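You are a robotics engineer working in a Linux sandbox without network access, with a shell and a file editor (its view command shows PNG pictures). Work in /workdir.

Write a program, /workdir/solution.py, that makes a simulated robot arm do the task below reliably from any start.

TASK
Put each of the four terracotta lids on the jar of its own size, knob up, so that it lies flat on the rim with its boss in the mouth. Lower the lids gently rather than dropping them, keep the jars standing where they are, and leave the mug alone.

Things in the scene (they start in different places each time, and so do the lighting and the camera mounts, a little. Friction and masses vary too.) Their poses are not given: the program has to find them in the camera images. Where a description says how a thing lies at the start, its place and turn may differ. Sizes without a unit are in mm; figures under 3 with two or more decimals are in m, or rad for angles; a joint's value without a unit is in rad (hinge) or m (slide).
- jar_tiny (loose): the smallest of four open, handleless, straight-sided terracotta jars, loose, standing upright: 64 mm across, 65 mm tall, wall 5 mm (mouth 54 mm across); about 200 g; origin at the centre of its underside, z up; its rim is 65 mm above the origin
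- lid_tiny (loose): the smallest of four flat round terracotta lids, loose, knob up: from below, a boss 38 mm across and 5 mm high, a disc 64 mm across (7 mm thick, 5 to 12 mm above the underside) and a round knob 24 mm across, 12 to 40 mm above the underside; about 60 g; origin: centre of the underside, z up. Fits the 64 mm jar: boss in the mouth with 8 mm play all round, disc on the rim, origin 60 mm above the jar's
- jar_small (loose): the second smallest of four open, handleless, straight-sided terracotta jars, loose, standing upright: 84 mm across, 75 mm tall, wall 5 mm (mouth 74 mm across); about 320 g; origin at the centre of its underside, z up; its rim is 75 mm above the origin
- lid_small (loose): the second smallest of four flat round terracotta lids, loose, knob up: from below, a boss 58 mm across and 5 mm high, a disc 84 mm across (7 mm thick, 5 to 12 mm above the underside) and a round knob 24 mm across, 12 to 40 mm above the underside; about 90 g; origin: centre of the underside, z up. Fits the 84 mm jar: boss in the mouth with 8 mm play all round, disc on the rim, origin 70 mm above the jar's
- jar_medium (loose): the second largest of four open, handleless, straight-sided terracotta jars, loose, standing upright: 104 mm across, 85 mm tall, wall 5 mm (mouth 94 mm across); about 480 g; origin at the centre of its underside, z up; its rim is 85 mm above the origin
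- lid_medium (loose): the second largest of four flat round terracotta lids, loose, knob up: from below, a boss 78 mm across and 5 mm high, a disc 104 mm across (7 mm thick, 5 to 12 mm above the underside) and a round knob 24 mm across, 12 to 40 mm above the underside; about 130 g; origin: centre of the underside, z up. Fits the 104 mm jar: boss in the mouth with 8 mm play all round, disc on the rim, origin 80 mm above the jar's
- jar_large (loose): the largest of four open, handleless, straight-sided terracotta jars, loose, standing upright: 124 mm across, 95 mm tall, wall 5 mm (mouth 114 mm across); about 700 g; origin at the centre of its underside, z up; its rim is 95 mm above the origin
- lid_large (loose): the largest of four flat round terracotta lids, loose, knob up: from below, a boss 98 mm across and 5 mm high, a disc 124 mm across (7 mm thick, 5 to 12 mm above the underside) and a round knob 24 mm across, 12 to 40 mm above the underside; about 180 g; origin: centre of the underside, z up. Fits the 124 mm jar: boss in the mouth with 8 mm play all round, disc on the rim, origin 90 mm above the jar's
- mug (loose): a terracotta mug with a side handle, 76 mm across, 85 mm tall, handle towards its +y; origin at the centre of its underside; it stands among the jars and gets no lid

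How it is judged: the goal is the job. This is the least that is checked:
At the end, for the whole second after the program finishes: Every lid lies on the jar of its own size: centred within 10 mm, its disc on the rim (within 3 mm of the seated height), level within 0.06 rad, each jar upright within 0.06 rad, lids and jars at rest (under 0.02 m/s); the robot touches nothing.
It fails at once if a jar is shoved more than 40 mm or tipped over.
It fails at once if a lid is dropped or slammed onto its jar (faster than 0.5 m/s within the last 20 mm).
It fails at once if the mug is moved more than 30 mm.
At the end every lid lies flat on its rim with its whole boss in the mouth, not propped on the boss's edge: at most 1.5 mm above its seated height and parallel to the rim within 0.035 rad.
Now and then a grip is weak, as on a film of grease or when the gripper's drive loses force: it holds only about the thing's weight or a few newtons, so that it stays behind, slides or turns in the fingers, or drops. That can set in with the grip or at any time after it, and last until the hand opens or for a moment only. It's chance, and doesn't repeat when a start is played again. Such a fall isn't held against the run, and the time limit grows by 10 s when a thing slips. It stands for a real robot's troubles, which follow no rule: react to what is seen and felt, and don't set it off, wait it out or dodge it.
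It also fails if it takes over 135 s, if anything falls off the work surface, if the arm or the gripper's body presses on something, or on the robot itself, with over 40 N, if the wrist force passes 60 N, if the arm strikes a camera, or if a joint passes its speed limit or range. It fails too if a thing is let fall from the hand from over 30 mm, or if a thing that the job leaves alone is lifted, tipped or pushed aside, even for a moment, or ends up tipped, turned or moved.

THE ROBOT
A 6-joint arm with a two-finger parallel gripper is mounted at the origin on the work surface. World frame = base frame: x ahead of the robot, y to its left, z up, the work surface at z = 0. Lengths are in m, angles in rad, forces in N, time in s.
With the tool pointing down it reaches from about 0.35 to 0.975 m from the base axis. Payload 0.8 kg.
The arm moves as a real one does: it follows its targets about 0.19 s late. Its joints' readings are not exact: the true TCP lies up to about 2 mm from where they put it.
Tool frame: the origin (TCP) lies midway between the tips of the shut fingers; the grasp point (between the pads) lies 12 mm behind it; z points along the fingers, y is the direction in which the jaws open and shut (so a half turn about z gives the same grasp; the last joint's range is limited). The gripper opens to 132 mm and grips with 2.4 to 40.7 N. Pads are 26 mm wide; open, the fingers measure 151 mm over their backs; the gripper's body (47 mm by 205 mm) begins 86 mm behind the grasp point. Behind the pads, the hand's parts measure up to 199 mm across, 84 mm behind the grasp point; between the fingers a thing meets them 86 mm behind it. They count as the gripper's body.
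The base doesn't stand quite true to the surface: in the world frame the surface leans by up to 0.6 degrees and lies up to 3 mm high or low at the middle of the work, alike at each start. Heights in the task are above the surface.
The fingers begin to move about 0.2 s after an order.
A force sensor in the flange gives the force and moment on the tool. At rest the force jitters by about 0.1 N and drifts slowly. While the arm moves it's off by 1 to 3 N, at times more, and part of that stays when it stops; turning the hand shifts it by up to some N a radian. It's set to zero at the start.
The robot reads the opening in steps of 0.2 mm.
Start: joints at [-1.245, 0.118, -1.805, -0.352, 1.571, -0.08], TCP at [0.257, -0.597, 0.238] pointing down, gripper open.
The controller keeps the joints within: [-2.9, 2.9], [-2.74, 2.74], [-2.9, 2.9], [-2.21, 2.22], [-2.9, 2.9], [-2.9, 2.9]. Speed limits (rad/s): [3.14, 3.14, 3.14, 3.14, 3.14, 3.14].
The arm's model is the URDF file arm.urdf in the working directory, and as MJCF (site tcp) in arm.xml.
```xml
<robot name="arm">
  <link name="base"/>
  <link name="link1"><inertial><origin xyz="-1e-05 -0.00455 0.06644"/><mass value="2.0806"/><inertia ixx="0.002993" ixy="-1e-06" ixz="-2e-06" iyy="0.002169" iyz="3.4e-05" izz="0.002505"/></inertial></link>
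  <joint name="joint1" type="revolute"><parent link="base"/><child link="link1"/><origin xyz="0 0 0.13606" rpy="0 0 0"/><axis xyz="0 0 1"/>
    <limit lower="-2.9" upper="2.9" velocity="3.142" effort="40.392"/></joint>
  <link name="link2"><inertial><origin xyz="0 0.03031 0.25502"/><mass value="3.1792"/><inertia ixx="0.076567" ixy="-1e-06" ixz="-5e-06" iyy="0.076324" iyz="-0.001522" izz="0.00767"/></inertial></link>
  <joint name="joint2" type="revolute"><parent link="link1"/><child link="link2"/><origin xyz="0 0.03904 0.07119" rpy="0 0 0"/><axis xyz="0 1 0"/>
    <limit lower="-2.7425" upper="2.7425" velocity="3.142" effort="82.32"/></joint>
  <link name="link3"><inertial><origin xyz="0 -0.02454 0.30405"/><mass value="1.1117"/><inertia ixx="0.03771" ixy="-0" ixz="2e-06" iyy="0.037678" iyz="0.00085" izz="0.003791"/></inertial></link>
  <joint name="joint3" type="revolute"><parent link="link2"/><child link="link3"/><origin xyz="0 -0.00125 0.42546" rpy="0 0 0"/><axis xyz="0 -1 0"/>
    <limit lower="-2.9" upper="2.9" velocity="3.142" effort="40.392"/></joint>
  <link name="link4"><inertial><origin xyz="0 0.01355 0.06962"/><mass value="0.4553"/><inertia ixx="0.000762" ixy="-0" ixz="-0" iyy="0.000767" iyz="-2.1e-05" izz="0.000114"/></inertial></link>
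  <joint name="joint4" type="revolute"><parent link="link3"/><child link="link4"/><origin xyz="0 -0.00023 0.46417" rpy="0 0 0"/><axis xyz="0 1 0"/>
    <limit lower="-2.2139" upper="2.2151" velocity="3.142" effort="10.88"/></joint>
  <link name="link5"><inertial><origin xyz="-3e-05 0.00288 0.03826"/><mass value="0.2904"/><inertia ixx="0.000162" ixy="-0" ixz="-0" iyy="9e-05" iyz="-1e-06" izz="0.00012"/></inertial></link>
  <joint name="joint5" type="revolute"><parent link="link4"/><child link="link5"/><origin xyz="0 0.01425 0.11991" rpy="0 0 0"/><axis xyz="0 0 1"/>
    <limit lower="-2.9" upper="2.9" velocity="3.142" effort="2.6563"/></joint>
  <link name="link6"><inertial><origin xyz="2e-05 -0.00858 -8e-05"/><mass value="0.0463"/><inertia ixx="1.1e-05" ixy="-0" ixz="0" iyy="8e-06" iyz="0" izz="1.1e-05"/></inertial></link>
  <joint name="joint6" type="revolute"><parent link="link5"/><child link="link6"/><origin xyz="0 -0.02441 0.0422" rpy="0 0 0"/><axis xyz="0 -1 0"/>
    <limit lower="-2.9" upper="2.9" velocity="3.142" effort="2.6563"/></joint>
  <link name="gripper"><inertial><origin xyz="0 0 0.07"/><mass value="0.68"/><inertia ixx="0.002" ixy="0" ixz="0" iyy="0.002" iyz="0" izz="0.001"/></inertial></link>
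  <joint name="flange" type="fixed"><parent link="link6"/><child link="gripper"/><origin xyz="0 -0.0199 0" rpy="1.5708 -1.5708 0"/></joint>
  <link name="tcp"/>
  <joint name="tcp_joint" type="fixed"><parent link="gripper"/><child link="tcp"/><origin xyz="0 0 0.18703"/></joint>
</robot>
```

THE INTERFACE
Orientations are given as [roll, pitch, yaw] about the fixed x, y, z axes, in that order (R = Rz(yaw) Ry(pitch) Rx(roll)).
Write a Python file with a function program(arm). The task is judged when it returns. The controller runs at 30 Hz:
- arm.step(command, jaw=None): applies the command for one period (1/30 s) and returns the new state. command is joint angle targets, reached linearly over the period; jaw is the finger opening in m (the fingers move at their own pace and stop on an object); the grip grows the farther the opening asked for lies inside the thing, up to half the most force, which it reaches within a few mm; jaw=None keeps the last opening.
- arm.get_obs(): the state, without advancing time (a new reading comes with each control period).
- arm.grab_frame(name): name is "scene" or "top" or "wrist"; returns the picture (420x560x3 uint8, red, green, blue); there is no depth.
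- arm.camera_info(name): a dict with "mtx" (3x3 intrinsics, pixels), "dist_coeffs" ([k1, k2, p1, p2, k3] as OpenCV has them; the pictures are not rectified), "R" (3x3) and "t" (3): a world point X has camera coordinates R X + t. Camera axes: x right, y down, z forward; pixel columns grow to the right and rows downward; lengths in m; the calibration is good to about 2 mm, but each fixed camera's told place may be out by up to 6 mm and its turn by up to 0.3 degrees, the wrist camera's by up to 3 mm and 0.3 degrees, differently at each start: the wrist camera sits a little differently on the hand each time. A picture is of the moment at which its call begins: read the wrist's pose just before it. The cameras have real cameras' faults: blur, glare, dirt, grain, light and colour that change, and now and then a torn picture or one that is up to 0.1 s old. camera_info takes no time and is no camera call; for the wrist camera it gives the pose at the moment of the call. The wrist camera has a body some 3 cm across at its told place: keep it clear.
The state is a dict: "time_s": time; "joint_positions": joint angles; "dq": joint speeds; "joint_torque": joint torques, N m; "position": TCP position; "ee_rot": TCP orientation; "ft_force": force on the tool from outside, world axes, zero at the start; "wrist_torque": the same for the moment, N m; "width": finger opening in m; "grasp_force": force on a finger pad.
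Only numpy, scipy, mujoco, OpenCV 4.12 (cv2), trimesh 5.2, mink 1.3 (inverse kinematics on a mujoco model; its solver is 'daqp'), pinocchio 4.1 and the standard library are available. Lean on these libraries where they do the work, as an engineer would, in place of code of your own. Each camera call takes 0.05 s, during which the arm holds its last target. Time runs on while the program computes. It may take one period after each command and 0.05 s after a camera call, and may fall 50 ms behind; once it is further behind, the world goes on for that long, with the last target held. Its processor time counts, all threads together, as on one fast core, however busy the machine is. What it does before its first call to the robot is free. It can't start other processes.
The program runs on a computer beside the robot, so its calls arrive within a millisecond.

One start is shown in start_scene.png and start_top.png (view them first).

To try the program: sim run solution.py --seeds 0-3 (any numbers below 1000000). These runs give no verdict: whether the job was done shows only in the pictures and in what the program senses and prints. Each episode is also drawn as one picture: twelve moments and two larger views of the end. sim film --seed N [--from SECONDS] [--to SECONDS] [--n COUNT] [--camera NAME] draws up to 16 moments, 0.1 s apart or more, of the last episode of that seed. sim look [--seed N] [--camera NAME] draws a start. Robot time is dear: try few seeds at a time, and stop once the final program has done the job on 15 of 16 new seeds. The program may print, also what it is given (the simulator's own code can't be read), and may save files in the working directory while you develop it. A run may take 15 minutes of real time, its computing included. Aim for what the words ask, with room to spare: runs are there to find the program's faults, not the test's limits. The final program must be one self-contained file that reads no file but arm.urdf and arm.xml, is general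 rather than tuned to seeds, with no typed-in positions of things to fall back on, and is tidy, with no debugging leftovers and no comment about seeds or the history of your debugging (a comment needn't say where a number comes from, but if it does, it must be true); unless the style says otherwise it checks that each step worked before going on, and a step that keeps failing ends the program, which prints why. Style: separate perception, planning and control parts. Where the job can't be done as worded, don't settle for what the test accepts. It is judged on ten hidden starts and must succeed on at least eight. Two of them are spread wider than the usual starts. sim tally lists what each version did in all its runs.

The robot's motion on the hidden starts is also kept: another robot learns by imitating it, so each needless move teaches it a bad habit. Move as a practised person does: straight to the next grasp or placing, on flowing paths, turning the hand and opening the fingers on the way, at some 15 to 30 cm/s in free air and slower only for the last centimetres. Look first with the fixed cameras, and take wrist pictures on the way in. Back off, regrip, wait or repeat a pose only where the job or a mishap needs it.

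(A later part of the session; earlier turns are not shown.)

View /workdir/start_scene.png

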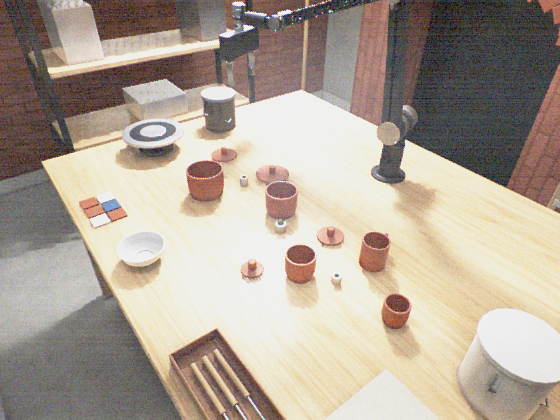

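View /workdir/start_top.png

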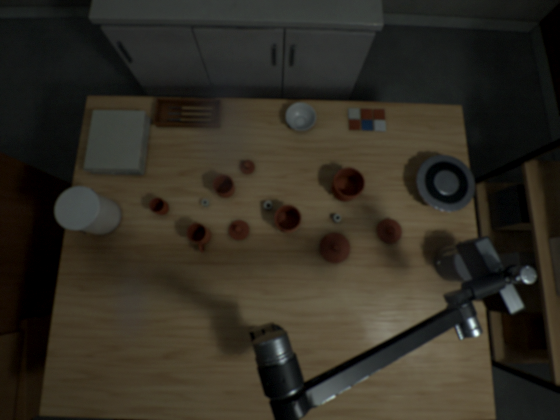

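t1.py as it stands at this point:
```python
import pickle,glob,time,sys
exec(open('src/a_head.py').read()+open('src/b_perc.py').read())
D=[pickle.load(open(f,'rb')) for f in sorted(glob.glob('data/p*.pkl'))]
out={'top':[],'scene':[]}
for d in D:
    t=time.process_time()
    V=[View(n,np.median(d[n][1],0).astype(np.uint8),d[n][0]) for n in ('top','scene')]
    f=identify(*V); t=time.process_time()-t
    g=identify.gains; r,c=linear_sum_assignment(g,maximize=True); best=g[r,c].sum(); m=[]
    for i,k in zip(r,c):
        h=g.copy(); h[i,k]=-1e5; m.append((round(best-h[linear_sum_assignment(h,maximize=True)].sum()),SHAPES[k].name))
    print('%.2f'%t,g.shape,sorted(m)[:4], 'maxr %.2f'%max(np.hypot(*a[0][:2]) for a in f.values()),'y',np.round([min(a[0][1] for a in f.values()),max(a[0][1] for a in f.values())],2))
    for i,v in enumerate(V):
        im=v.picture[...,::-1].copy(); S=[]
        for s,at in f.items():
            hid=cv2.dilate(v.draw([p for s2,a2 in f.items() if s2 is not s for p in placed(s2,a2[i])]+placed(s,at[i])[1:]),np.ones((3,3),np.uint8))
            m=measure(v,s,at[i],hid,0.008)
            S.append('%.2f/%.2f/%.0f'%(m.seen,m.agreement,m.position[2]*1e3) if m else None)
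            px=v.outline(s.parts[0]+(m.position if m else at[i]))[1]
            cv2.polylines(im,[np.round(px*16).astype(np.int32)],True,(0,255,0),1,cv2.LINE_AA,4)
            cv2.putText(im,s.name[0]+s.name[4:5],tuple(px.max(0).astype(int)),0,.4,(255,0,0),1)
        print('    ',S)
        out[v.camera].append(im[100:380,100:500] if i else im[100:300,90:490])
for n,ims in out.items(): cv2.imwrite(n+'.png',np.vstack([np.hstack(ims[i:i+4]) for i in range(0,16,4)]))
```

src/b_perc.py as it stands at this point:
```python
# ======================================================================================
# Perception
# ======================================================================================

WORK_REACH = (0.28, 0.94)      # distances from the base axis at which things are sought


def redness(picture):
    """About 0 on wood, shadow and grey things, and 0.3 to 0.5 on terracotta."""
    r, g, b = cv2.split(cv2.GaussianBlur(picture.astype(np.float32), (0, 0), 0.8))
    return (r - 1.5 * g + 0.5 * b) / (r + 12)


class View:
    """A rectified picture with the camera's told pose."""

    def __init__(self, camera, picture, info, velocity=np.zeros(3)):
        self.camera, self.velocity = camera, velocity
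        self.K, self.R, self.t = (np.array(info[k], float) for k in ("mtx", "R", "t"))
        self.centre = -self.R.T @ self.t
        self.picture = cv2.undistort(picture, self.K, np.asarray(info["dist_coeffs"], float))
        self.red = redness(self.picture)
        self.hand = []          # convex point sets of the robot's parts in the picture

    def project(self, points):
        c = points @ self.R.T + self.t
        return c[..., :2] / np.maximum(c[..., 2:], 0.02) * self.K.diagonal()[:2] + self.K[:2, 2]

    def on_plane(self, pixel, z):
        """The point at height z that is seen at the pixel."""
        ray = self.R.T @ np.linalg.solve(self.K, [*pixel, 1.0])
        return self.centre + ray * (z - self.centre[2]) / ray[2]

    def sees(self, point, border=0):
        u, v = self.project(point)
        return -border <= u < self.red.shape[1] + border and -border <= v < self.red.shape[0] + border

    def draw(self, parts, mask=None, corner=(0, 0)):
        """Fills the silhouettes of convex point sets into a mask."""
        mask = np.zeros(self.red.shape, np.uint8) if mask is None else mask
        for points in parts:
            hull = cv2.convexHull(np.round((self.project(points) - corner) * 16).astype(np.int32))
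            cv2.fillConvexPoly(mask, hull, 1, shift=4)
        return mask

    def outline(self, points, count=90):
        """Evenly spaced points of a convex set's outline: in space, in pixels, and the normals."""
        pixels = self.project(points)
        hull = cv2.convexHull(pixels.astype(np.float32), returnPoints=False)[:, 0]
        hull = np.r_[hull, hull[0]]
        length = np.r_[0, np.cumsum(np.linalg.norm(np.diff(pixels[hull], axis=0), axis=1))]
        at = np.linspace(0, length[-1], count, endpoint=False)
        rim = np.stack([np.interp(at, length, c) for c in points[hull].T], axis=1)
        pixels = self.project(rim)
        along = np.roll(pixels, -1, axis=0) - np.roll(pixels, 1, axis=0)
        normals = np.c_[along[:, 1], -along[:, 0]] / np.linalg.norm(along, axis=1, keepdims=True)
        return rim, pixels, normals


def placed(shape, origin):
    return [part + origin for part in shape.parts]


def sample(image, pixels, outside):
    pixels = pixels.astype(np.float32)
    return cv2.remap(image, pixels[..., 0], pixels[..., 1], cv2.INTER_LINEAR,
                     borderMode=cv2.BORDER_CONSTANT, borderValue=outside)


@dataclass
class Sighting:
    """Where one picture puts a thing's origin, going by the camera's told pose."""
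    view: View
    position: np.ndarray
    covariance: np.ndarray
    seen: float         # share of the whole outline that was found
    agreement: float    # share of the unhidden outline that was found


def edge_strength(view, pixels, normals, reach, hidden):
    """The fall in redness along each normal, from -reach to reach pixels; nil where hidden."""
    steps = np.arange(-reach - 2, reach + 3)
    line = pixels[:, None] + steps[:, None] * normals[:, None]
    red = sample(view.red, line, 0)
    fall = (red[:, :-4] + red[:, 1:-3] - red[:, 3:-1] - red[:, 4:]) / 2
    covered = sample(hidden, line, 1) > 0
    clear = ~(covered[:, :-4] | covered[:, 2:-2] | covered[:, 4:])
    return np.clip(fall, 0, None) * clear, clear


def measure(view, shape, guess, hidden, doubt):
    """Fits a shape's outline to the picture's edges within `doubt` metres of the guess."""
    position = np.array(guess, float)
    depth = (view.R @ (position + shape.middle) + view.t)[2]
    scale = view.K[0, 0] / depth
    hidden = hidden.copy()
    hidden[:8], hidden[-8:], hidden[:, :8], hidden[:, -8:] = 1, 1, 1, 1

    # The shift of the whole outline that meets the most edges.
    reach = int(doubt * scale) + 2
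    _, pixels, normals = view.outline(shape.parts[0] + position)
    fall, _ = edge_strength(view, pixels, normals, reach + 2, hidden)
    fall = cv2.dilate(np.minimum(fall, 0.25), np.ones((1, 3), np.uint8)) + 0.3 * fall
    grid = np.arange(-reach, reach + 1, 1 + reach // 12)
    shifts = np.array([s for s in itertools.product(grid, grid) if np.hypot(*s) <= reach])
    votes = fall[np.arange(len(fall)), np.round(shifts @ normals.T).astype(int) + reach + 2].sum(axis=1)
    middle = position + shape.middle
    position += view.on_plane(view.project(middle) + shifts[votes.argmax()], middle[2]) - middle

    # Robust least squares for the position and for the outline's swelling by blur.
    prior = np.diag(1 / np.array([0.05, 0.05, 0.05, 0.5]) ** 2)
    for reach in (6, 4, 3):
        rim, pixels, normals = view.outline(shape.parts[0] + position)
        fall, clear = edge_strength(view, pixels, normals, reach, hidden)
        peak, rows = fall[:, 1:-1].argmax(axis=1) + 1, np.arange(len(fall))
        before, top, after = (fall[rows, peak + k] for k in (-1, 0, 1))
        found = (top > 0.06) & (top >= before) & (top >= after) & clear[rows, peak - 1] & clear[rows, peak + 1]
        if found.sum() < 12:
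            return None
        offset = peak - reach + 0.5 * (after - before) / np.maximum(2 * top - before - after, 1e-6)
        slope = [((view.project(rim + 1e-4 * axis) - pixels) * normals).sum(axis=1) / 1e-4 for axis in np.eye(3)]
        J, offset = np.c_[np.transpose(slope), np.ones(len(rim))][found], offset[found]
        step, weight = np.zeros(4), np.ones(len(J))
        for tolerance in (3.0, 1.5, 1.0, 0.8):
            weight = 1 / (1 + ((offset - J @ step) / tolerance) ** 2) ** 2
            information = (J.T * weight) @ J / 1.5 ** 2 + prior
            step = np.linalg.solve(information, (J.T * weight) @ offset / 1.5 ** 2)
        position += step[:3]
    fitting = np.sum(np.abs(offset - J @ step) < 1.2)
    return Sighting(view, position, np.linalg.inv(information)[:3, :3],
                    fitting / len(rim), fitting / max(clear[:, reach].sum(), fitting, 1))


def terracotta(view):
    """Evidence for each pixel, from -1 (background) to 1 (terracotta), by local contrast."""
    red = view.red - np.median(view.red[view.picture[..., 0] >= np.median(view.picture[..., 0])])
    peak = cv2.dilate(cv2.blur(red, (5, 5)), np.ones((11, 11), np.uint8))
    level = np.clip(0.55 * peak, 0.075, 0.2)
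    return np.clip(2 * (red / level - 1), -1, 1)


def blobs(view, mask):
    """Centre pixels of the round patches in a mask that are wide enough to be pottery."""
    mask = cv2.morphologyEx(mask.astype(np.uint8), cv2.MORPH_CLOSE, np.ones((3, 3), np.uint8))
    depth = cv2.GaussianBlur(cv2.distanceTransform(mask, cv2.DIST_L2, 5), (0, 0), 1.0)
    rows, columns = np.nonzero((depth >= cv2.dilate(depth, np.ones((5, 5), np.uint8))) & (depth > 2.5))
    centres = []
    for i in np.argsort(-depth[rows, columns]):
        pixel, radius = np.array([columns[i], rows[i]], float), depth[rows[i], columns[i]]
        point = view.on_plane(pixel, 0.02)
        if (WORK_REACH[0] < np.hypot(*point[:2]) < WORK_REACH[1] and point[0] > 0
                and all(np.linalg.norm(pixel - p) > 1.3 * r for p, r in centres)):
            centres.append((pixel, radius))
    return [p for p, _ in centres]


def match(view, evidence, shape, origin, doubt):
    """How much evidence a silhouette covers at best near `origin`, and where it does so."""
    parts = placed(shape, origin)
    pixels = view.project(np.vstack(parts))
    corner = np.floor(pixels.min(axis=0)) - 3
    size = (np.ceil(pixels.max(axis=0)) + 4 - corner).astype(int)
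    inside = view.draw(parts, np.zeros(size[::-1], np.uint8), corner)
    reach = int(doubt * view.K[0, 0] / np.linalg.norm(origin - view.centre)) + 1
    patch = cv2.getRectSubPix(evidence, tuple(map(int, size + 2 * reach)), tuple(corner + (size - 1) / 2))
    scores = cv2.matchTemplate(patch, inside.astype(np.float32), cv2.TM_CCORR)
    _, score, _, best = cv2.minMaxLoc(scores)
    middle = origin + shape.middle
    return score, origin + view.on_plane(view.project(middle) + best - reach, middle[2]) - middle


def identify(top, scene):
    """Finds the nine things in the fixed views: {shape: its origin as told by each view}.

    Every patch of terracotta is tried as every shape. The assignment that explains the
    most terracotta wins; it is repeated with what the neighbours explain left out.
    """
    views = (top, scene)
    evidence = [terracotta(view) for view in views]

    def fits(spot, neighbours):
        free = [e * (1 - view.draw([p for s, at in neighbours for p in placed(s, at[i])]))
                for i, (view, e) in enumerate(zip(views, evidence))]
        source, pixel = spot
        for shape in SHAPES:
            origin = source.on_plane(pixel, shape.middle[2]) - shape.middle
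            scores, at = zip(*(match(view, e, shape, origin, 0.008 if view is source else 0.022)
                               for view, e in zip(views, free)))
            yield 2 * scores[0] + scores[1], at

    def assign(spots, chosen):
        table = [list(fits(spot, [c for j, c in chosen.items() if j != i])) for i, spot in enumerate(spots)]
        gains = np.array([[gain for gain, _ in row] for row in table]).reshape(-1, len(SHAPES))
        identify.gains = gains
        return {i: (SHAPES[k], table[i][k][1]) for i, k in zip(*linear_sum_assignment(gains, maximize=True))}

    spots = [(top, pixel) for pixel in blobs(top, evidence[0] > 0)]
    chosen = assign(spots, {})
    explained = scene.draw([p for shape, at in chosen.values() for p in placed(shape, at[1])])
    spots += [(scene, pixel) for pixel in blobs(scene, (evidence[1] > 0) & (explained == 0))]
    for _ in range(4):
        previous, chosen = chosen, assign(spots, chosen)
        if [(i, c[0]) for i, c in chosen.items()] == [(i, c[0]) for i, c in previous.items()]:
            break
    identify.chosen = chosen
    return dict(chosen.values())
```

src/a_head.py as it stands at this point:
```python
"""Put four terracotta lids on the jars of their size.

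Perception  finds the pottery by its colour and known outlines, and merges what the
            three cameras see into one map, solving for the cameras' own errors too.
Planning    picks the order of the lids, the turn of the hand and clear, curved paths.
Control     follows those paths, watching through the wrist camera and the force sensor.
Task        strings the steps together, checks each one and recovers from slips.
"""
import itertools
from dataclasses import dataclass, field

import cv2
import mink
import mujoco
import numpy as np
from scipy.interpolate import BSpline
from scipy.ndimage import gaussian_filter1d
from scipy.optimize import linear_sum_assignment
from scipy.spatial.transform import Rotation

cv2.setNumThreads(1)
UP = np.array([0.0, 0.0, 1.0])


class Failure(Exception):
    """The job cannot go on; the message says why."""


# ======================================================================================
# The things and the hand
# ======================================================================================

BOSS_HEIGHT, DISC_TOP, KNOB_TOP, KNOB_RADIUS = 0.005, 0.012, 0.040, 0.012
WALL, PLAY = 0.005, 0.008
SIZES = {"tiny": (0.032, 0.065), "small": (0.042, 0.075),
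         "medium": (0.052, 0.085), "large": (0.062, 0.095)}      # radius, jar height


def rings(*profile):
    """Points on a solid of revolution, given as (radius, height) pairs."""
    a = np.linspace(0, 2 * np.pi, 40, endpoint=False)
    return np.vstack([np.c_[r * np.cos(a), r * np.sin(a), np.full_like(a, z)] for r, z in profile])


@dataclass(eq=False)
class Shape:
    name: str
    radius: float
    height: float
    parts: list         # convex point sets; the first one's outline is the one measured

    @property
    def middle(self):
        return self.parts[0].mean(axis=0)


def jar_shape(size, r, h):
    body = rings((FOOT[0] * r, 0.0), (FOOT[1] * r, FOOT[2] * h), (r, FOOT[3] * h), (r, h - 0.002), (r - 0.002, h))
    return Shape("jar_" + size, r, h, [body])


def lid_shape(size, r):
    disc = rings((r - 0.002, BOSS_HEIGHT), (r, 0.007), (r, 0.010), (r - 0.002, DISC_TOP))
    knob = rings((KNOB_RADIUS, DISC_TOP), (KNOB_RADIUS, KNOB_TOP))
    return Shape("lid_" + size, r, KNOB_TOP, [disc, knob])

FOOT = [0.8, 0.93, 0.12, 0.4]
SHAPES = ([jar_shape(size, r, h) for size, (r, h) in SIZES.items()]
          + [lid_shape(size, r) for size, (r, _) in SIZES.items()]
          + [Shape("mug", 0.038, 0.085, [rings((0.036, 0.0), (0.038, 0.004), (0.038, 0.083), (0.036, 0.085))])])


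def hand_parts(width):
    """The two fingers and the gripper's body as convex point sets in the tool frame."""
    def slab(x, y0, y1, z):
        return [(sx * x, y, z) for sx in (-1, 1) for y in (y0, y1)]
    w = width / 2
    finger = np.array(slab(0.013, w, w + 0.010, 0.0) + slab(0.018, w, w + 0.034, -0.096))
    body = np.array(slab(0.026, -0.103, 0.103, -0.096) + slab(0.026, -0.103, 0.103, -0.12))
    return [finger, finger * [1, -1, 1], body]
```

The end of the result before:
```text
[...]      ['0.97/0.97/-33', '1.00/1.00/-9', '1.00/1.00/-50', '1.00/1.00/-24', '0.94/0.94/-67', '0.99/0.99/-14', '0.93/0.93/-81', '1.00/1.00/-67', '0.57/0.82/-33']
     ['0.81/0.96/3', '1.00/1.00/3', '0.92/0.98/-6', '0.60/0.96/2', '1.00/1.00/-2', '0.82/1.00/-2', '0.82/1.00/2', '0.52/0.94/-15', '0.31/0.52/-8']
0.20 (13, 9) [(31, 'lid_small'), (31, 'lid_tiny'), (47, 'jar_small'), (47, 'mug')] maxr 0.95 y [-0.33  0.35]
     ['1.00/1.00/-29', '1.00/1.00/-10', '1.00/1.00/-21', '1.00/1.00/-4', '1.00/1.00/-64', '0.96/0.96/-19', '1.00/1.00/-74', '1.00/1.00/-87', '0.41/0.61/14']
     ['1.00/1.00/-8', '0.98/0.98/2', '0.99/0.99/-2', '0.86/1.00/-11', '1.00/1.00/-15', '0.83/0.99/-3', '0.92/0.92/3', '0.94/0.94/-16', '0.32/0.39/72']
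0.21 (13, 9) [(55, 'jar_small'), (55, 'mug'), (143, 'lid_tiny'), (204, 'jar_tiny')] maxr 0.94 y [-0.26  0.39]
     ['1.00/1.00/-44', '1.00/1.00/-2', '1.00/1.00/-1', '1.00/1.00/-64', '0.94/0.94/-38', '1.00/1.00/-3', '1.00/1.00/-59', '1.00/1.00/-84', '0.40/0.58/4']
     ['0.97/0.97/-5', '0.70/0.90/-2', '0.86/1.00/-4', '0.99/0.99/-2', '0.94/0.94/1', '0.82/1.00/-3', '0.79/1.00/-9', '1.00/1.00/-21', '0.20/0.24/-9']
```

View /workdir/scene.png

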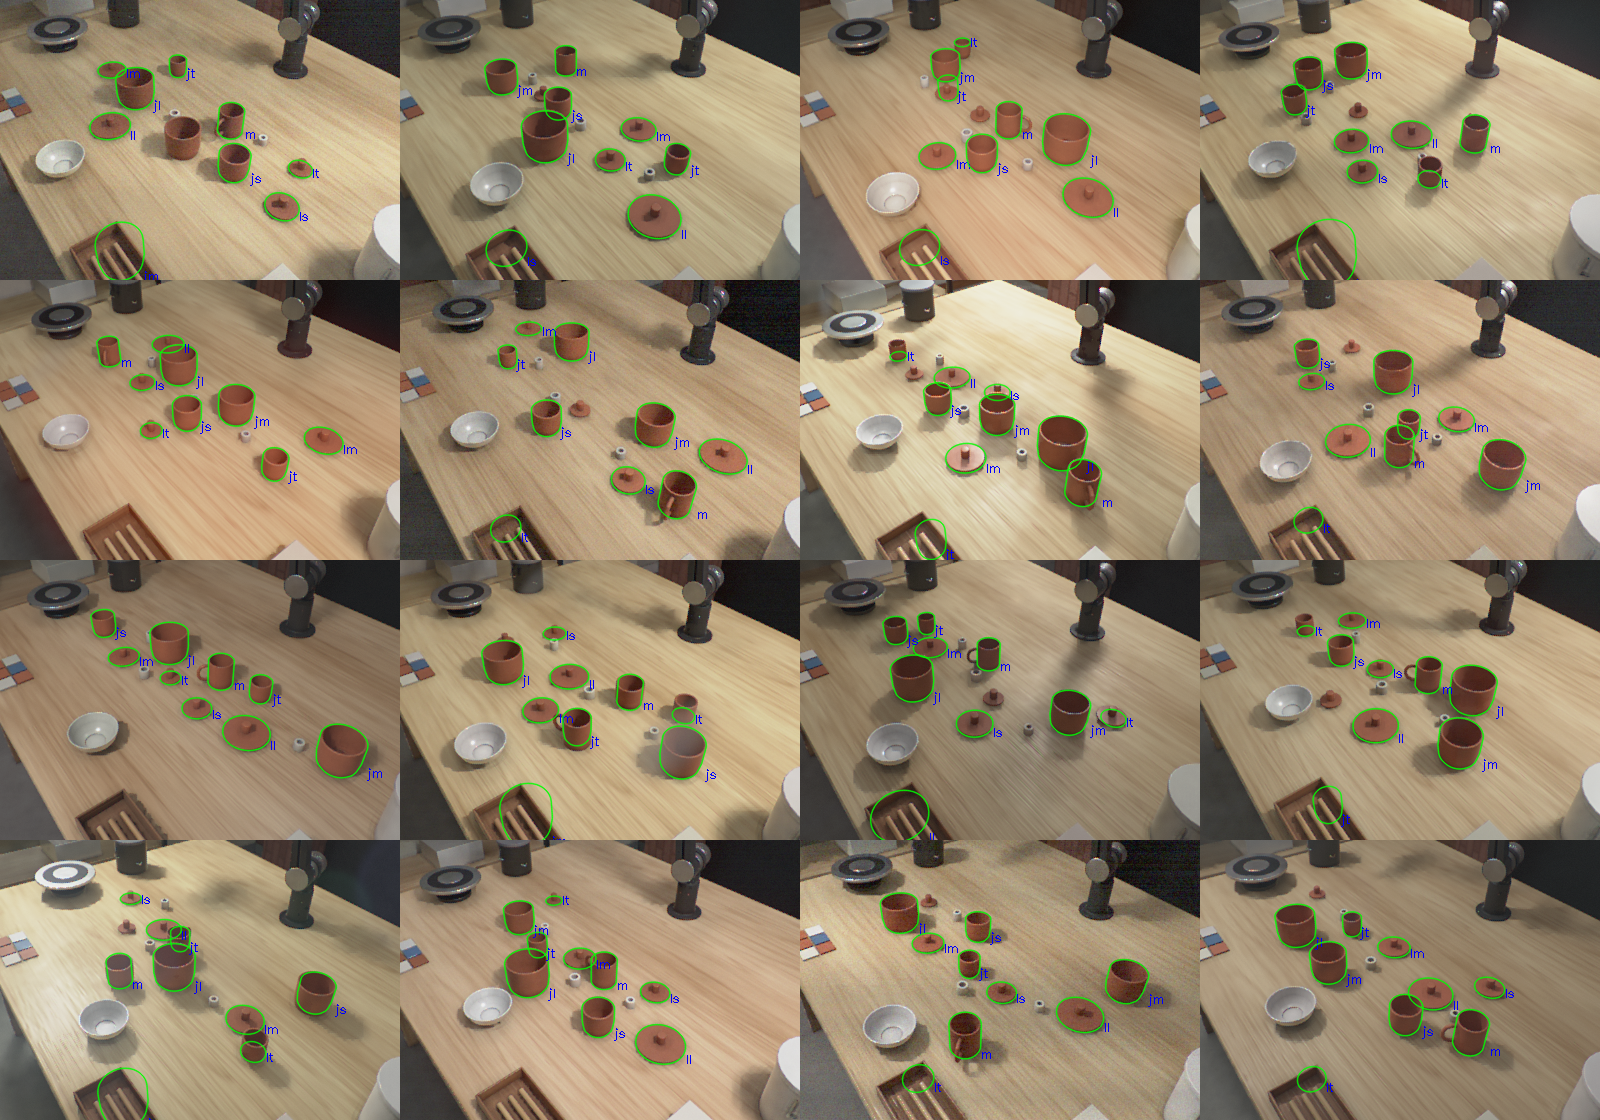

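```bash
cd /workdir; python3 - <<'E'
s=open('src/b_perc.py').read()
i=s.index('def terracotta'); 
s=s[:i]+'''def terracotta(view):
    """How surely each pixel is terracotta, from 0 to 1, by local contrast."""
    red = view.red - np.median(view.red[view.picture[..., 0] >= np.median(view.picture[..., 0])])
    peak = cv2.dilate(cv2.blur(red, (5, 5)), np.ones((9, 9), np.uint8))
    level = np.clip(0.5 * peak, 0.075, 0.19)
    return np.clip(red / level - 0.5, 0, 1)


def blobs(view, mask):
    """Centre pixels of the patches in a mask that are wide enough to be pottery."""
    mask = cv2.morphologyEx(mask.astype(np.uint8), cv2.MORPH_CLOSE, np.ones((3, 3), np.uint8))
    depth = cv2.GaussianBlur(cv2.distanceTransform(mask, cv2.DIST_L2, 5), (0, 0), 1.0)
    rows, columns = np.nonzero((depth >= cv2.dilate(depth, np.ones((5, 5), np.uint8))) & (depth > 3))
    centres = []
    for i in np.argsort(-depth[rows, columns]):
        pixel, radius = np.array([columns[i], rows[i]], float), depth[rows[i], columns[i]]
        point = view.on_plane(pixel, 0.02)
        if (WORK_REACH[0] < np.hypot(*point[:2]) < WORK_REACH[1] and point[0] > 0
                and all(np.linalg.norm(pixel - p) > 1.3 * r for p, r in centres)):
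            centres.append((pixel, radius))
    return [p for p, _ in centres]


class Template:
    """A shape's silhouette in one view, to be slid over the picture by up to `doubt` metres."""

    def __init__(self, view, shape, origin, doubt):
        self.view, self.shape, self.origin = view, shape, origin
        parts = placed(shape, origin)
        pixels = view.project(np.vstack(parts))
        corner = np.floor(pixels.min(axis=0)) - 5
        size = (np.ceil(pixels.max(axis=0)) + 6 - corner).astype(int)
        fine = view.draw(parts, np.zeros(4 * size[::-1], np.uint8), corner - 0.375, zoom=4)
        self.inside = cv2.resize(fine.astype(np.float32), tuple(size), interpolation=cv2.INTER_AREA)
        self.around = cv2.dilate(self.inside, cv2.getStructuringElement(cv2.MORPH_ELLIPSE, (9, 9))) - self.inside
        self.perimeter = self.around.sum() / 4
        self.reach = int(doubt * view.K[0, 0] / np.linalg.norm(origin - view.centre)) + 1
        self.window = tuple(map(int, size + 2 * self.reach)), tuple(corner + (size - 1) / 2)

    def match(self, background, unexplained):
        """The least misfit, in pixels per length of outline, and the origin that gives it."""
        misfit = (cv2.matchTemplate(cv2.getRectSubPix(background, *self.window), self.inside, cv2.TM_CCORR)
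                  + cv2.matchTemplate(cv2.getRectSubPix(unexplained, *self.window), self.around, cv2.TM_CCORR))
        offsets = np.arange(-self.reach, self.reach + 1) ** 2
        misfit = misfit / self.perimeter + 0.1 * np.add.outer(offsets, offsets) / self.reach ** 2
        least, _, best, _ = cv2.minMaxLoc(misfit)
        middle = self.origin + self.shape.middle
        moved = self.view.on_plane(self.view.project(middle) + best - self.reach, middle[2])
        return least, moved - self.shape.middle


def handle_evidence(views, unexplained, origins):
    """How much terracotta lies where a mug's handle would be, in the likeliest direction."""
    a = np.linspace(0, 2 * np.pi, 48, endpoint=False)[:, None]
    r, z = np.array([(0.054, 0.068), (0.061, 0.060), (0.064, 0.045), (0.061, 0.030), (0.054, 0.022)]).T
    handle = np.stack([r * np.cos(a), r * np.sin(a), z + 0 * a], axis=-1)
    return sum(sample(image * (1 - view.draw(placed(MUG, at))), view.project(handle + at), 0).mean(axis=1)
               for view, image, at in zip(views, unexplained, origins)).max() / len(views)


def identify(top, scene):
    """Finds the things in the fixed views: {shape: its origin as told by each view}.

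    Every patch of terracotta is tried as every shape, and the assignment with the least
    misfit wins. This is repeated, with the neighbours' silhouettes discounted.
    """
    views = (top, scene)
    colour = [terracotta(view) for view in views]

    def hypotheses(source, mask):
        return [[[Template(view, shape, source.on_plane(pixel, shape.middle[2]) - shape.middle,
                           0.010 if view is source else 0.022) for view in views]
                 for shape in SHAPES] for pixel in blobs(source, mask)]

    def covered(i, found):
        return views[i].draw([part for shape, at in found for part in placed(shape, at[i])])

    def assign(spots, chosen):
        background, costs, origins = [1 - c for c in colour], [], []
        for n, spot in enumerate(spots):
            neighbours = [found for m, found in chosen.items() if m != n]
            unexplained = [c * (1 - cv2.dilate(covered(i, neighbours), None)) for i, c in enumerate(colour)]
            fits = [[t.match(*images) for t, *images in zip(pair, background, unexplained)] for pair in spot]
            origins.append([[at for _, at in pair] for pair in fits])
            cost = np.array([sum(misfit for misfit, _ in pair) for pair in fits])
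            cost[-1] -= handle_evidence(views, unexplained, origins[-1][-1])
            # A silhouette that merely lies on its neighbours explains nothing.
            for k, shape in enumerate(SHAPES):
                own = sample(unexplained[0], top.project(0.6 * shape.parts[0] + origins[-1][k][0])[None], 0)
                cost[k] += 3 * max(0.0, 0.5 - own.mean())
            costs.append(cost)
        pairs = zip(*linear_sum_assignment(np.reshape(costs, (-1, len(SHAPES)))))
        identify.gains = -100*np.array(costs)
        return {n: (SHAPES[k], origins[n][k]) for n, k in pairs}

    spots = hypotheses(top, colour[0] > 0.5)
    chosen = assign(spots, {})
    spots += hypotheses(scene, (colour[1] > 0.5) & (covered(1, chosen.values()) == 0))
    for _ in range(4):
        previous, chosen = chosen, assign(spots, chosen)
        if [(n, c[0]) for n, c in chosen.items()] == [(n, c[0]) for n, c in previous.items()]:
            break
    return dict(chosen.values())


'''
s=s.replace("corner=(0, 0)):","corner=(0, 0), zoom=1):").replace("- corner) * 16)","- corner) * 16 * zoom)").replace("(0.28, 0.94)","(0.28, 0.92)")
open('src/b_perc.py','w').write(s)
s=open('src/a_head.py').read()
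i=s.index('SHAPES = '); j=s.index('def hand_parts')
s=s[:i]+'''JARS = [jar_shape(size, r, h) for size, (r, h) in SIZES.items()]
LIDS = [lid_shape(size, r) for size, (r, _) in SIZES.items()]
MUG = Shape("mug", 0.038, 0.085, [rings((0.036, 0.0), (0.038, 0.004), (0.038, 0.083), (0.036, 0.085))])
SHAPES = JARS + LIDS + [MUG]


'''+s[j:]
open('src/a_head.py','w').write(s)
E
OMP_NUM_THREADS=1 python3 t1.py
```

View /workdir/scene.png

```text
0.36 (9, 9) [(138, 'jar_small'), (138, 'mug'), (401, 'jar_tiny'), (401, 'lid_tiny')] maxr 0.72 y [-0.38  0.43]
     ['0.89/0.89/-33', '0.91/0.93/-26', '1.00/1.00/-34', '1.00/1.00/-47', '0.79/0.88/-23', '0.83/0.83/-56', '0.50/0.69/-20', '1.00/1.00/-87', None]
     ['0.84/0.97/-2', '0.88/0.98/2', '0.58/0.98/-7', '0.91/0.91/5', '0.80/0.94/11', '0.82/0.82/-1', '0.69/0.89/1', '1.00/1.00/-19', '0.98/0.98/3']
0.30 (11, 9) [(103, 'jar_small'), (103, 'mug'), (333, 'jar_tiny'), (333, 'lid_tiny')] maxr 0.71 y [-0.29  0.41]
     ['1.00/1.00/-38', '1.00/1.00/-18', '1.00/1.00/-39', '1.00/1.00/-23', '1.00/1.00/-62', '0.83/0.83/-25', '0.82/0.82/-34', '1.00/1.00/-114', None]
     ['0.83/0.99/-3', '1.00/1.00/-4', '1.00/1.00/-8', '0.87/1.00/-10', '0.51/1.00/-15', '1.00/1.00/-16', '0.83/1.00/-12', '1.00/1.00/-21', '0.30/0.96/1']
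0.37 (13, 9) [(174, 'jar_small'), (174, 'mug'), (322, 'jar_tiny'), (322, 'lid_small')] maxr 0.72 y [-0.39  0.4 ]
     ['0.93/0.93/-91', '0.89/0.89/9', '1.00/1.00/-51', '1.00/1.00/-6', '1.00/1.00/-79', '0.86/0.86/-17', '0.83/0.83/-101', '1.00/1.00/-54', '0.52/0.73/-30']
     ['1.00/1.00/8', '1.00/1.00/5', '0.76/0.97/-2', '0.87/1.00/-0', '0.97/0.97/4', '0.80/0.97/-10', '0.98/0.98/6', '0.74/1.00/-13', '0.76/0.97/-10']
0.34 (13, 9) [(124, 'jar_small'), (124, 'mug'), (365, 'lid_tiny'), (367, 'jar_tiny')] maxr 0.71 y [-0.33  0.29]
     ['0.92/0.92/-55', '1.00/1.00/-30', '0.88/0.88/-62', '1.00/1.00/-52', '0.80/0.80/-60', '1.00/1.00/-81', '0.74/0.80/-56', '1.00/1.00/-93', None]
     ['0.99/0.99/-5', '0.89/0.99/0', '0.84/0.99/-8', '0.87/1.00/-9', '0.98/0.98/2', '0.83/1.00/-9', '0.83/1.00/-6', '0.92/0.92/-14', '0.68/0.90/-14']
0.33 (12, 9) [(101, 'jar_small'), (101, 'mug'), (436, 'jar_tiny'), (436, 'lid_tiny')] maxr 0.70 y [-0.37  0.38]
     ['0.78/0.86/-47', '1.00/1.00/-11', '1.00/1.00/3', '1.00/1.00/-90', '0.93/0.93/-45', '0.83/0.83/-132', '0.68/0.82/-27', '0.82/0.82/-86', None]
     ['0.78/1.00/-10', '0.47/0.98/-16', '0.87/1.00/-6', '1.00/1.00/-0', '1.00/1.00/-4', '1.00/1.00/-4', '0.79/0.97/-10', '1.00/1.00/-9', '0.72/0.96/-16']
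0.27 (9, 9) [(147, 'jar_small'), (147, 'mug'), (424, 'jar_tiny'), (424, 'lid_small')] maxr 0.70 y [-0.51  0.43]
     ['0.90/0.90/-11', '1.00/1.00/4', '1.00/1.00/-61', '1.00/1.00/-18', '1.00/1.00/-53', '0.88/0.92/-0', '0.96/0.96/-57', '1.00/1.00/-51', '0.23/0.33/-17']
     ['0.98/0.98/6', '0.94/0.96/11', '0.99/0.99/5', '0.84/1.00/-5', '0.97/0.97/1', '0.84/1.00/13', '0.89/0.89/3', '0.99/0.99/-14', '0.73/0.96/3']
0.53 (22, 9) [(127, 'jar_small'), (127, 'mug'), (204, 'lid_medium'), (220, 'lid_tiny')] maxr 0.72 y [-0.45  0.42]
     ['0.78/0.88/-15', '1.00/1.00/-6', '0.99/0.99/-30', '1.00/1.00/-1', '0.96/0.96/-55', '0.80/0.96/-18', '1.00/1.00/-15', '1.00/1.00/-103', '0.27/0.40/-4']
     ['0.87/0.99/2', '0.64/1.00/2', '0.76/0.97/-13', '0.74/0.75/30', '0.79/0.99/-14', '0.73/0.90/1', '0.34/0.94/2', '1.00/1.00/-16', '0.48/0.64/10']
0.27 (10, 9) [(176, 'jar_small'), (176, 'mug'), (239, 'jar_tiny'), (239, 'lid_tiny')] maxr 0.69 y [-0.33  0.42]
     ['1.00/1.00/-32', '1.00/1.00/-4', '1.00/1.00/-34', '1.00/1.00/-0', '1.00/1.00/-28', '0.88/0.88/-1', '0.80/0.89/-5', '0.84/0.99/-51', '0.49/0.73/-15']
     ['0.98/0.98/4', '1.00/1.00/6', '0.97/0.97/-1', '0.87/0.99/4', '0.92/0.94/-9', '0.81/1.00/6', '0.69/0.90/3', '0.61/0.96/-22', '0.28/0.39/-8']
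0.26 (9, 9) [(183, 'jar_small'), (183, 'mug'), (296, 'jar_tiny'), (296, 'lid_tiny')] maxr 0.71 y [-0.43  0.47]
     ['0.98/0.98/-56', '1.00/1.00/-2', '1.00/1.00/-47', '0.91/0.93/-15', '1.00/1.00/-66', '0.83/0.83/-17', '0.96/0.96/-77', '0.90/0.90/-110', '0.50/0.70/-33']
     ['0.94/0.98/4', '1.00/1.00/1', '0.99/0.99/8', '0.84/0.99/-8', '1.00/1.00/-8', '0.83/0.99/-2', '0.96/0.96/4', '1.00/1.00/-9', '0.72/0.97/-1']
0.33 (12, 9) [(144, 'jar_small'), (144, 'mug'), (341, 'jar_tiny'), (341, 'lid_tiny')] maxr 0.72 y [-0.36  0.4 ]
     ['0.98/0.98/-22', '1.00/1.00/-11', '0.94/0.94/-52', '1.00/1.00/-24', '1.00/1.00/-61', '0.97/0.97/-29', '0.94/0.94/-59', '1.00/1.00/-72', '0.26/0.37/-5']
     ['0.84/1.00/-8', '0.88/1.00/-6', '0.74/0.80/13', '0.78/0.90/-12', '1.00/1.00/-7', '0.71/0.89/-6', '0.88/0.88/-1', '0.86/0.91/-13', None]
0.25 (9, 9) [(168, 'jar_small'), (168, 'mug'), (405, 'jar_tiny'), (405, 'lid_small')] maxr 0.70 y [-0.37  0.36]
     ['1.00/1.00/-14', '1.00/1.00/-22', '1.00/1.00/-35', '1.00/1.00/-28', '1.00/1.00/-38', '0.88/0.88/-25', '1.00/1.00/-69', '1.00/1.00/-74', None]
     ['0.86/1.00/-2', '0.60/0.95/-9', '0.94/0.94/-6', '0.87/0.97/-6', '1.00/1.00/-12', '0.71/0.85/13', '0.99/0.99/-11', '0.87/0.92/-24', '0.74/0.97/-5']
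0.30 (10, 9) [(157, 'jar_small'), (157, 'mug'), (460, 'jar_tiny'), (460, 'lid_small')] maxr 0.71 y [-0.38  0.36]
     ['1.00/1.00/-53', '1.00/1.00/-19', '1.00/1.00/-59', '1.00/1.00/-28', '1.00/1.00/-51', '1.00/1.00/-33', '0.82/0.82/-52', '1.00/1.00/-57', None]
     ['0.94/0.94/4', '1.00/1.00/-0', '0.96/0.96/3', '0.82/0.97/-13', '1.00/1.00/-7', '0.82/0.99/-4', '0.99/0.99/-0', '1.00/1.00/-20', '0.72/0.97/-13']
0.26 (9, 9) [(111, 'jar_small'), (111, 'mug'), (294, 'jar_tiny'), (390, 'lid_small')] maxr 0.71 y [-0.47  0.38]
     ['1.00/1.00/-54', '1.00/1.00/-12', '0.92/0.92/-34', '1.00/1.00/-27', '0.81/0.83/-15', '0.97/0.97/-85', '0.70/0.70/-98', '1.00/1.00/-69', '0.43/0.66/-21']
     ['0.77/0.96/-8', '0.50/0.90/-0', '1.00/1.00/-1', '0.64/0.97/-6', '0.76/0.97/-11', '1.00/1.00/-4', '0.18/0.84/-1', '0.77/1.00/-30', '0.49/0.67/-7']
0.28 (10, 9) [(125, 'jar_small'), (125, 'mug'), (231, 'jar_tiny'), (231, 'lid_tiny')] maxr 0.69 y [-0.37  0.39]
     ['0.97/0.97/-33', '1.00/1.00/-9', '1.00/1.00/-50', '1.00/1.00/-24', '0.94/0.94/-67', '0.99/0.99/-14', '0.93/0.93/-81', '1.00/1.00/-67', '0.57/0.82/-33']
     ['0.81/0.96/3', '1.00/1.00/3', '0.92/0.98/-6', '0.62/0.97/3', '1.00/1.00/-2', '0.82/1.00/-2', '0.83/0.99/2', '0.53/0.96/-16', '0.31/0.52/-8']
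0.28 (10, 9) [(114, 'jar_small'), (114, 'mug'), (371, 'lid_tiny'), (395, 'jar_tiny')] maxr 0.79 y [-0.39  0.35]
     ['1.00/1.00/-29', '1.00/1.00/-10', '1.00/1.00/-21', '1.00/1.00/-4', '1.00/1.00/-64', '0.96/0.96/-19', '1.00/1.00/-73', '1.00/1.00/-87', None]
     ['0.93/0.99/-7', '0.98/0.98/2', '0.99/0.99/-2', '0.86/1.00/-11', '1.00/1.00/-15', '0.83/0.99/-3', '0.92/0.92/3', '0.94/0.94/-16', '0.28/0.51/-5']
0.25 (9, 9) [(152, 'jar_small'), (152, 'mug'), (430, 'jar_tiny'), (430, 'lid_tiny')] maxr 0.71 y [-0.47  0.39]
     ['1.00/1.00/-44', '1.00/1.00/-2', '1.00/1.00/-64', '1.00/1.00/-1', '0.94/0.94/-38', '1.00/1.00/-59', '1.00/1.00/-3', '1.00/1.00/-84', '0.40/0.58/-15']
     ['0.97/0.97/-5', '0.71/0.90/-2', '0.99/0.99/-2', '0.86/1.00/-4', '0.94/0.94/1', '0.79/1.00/-9', '0.82/1.00/-3', '1.00/1.00/-21', '0.39/0.53/-9']
```

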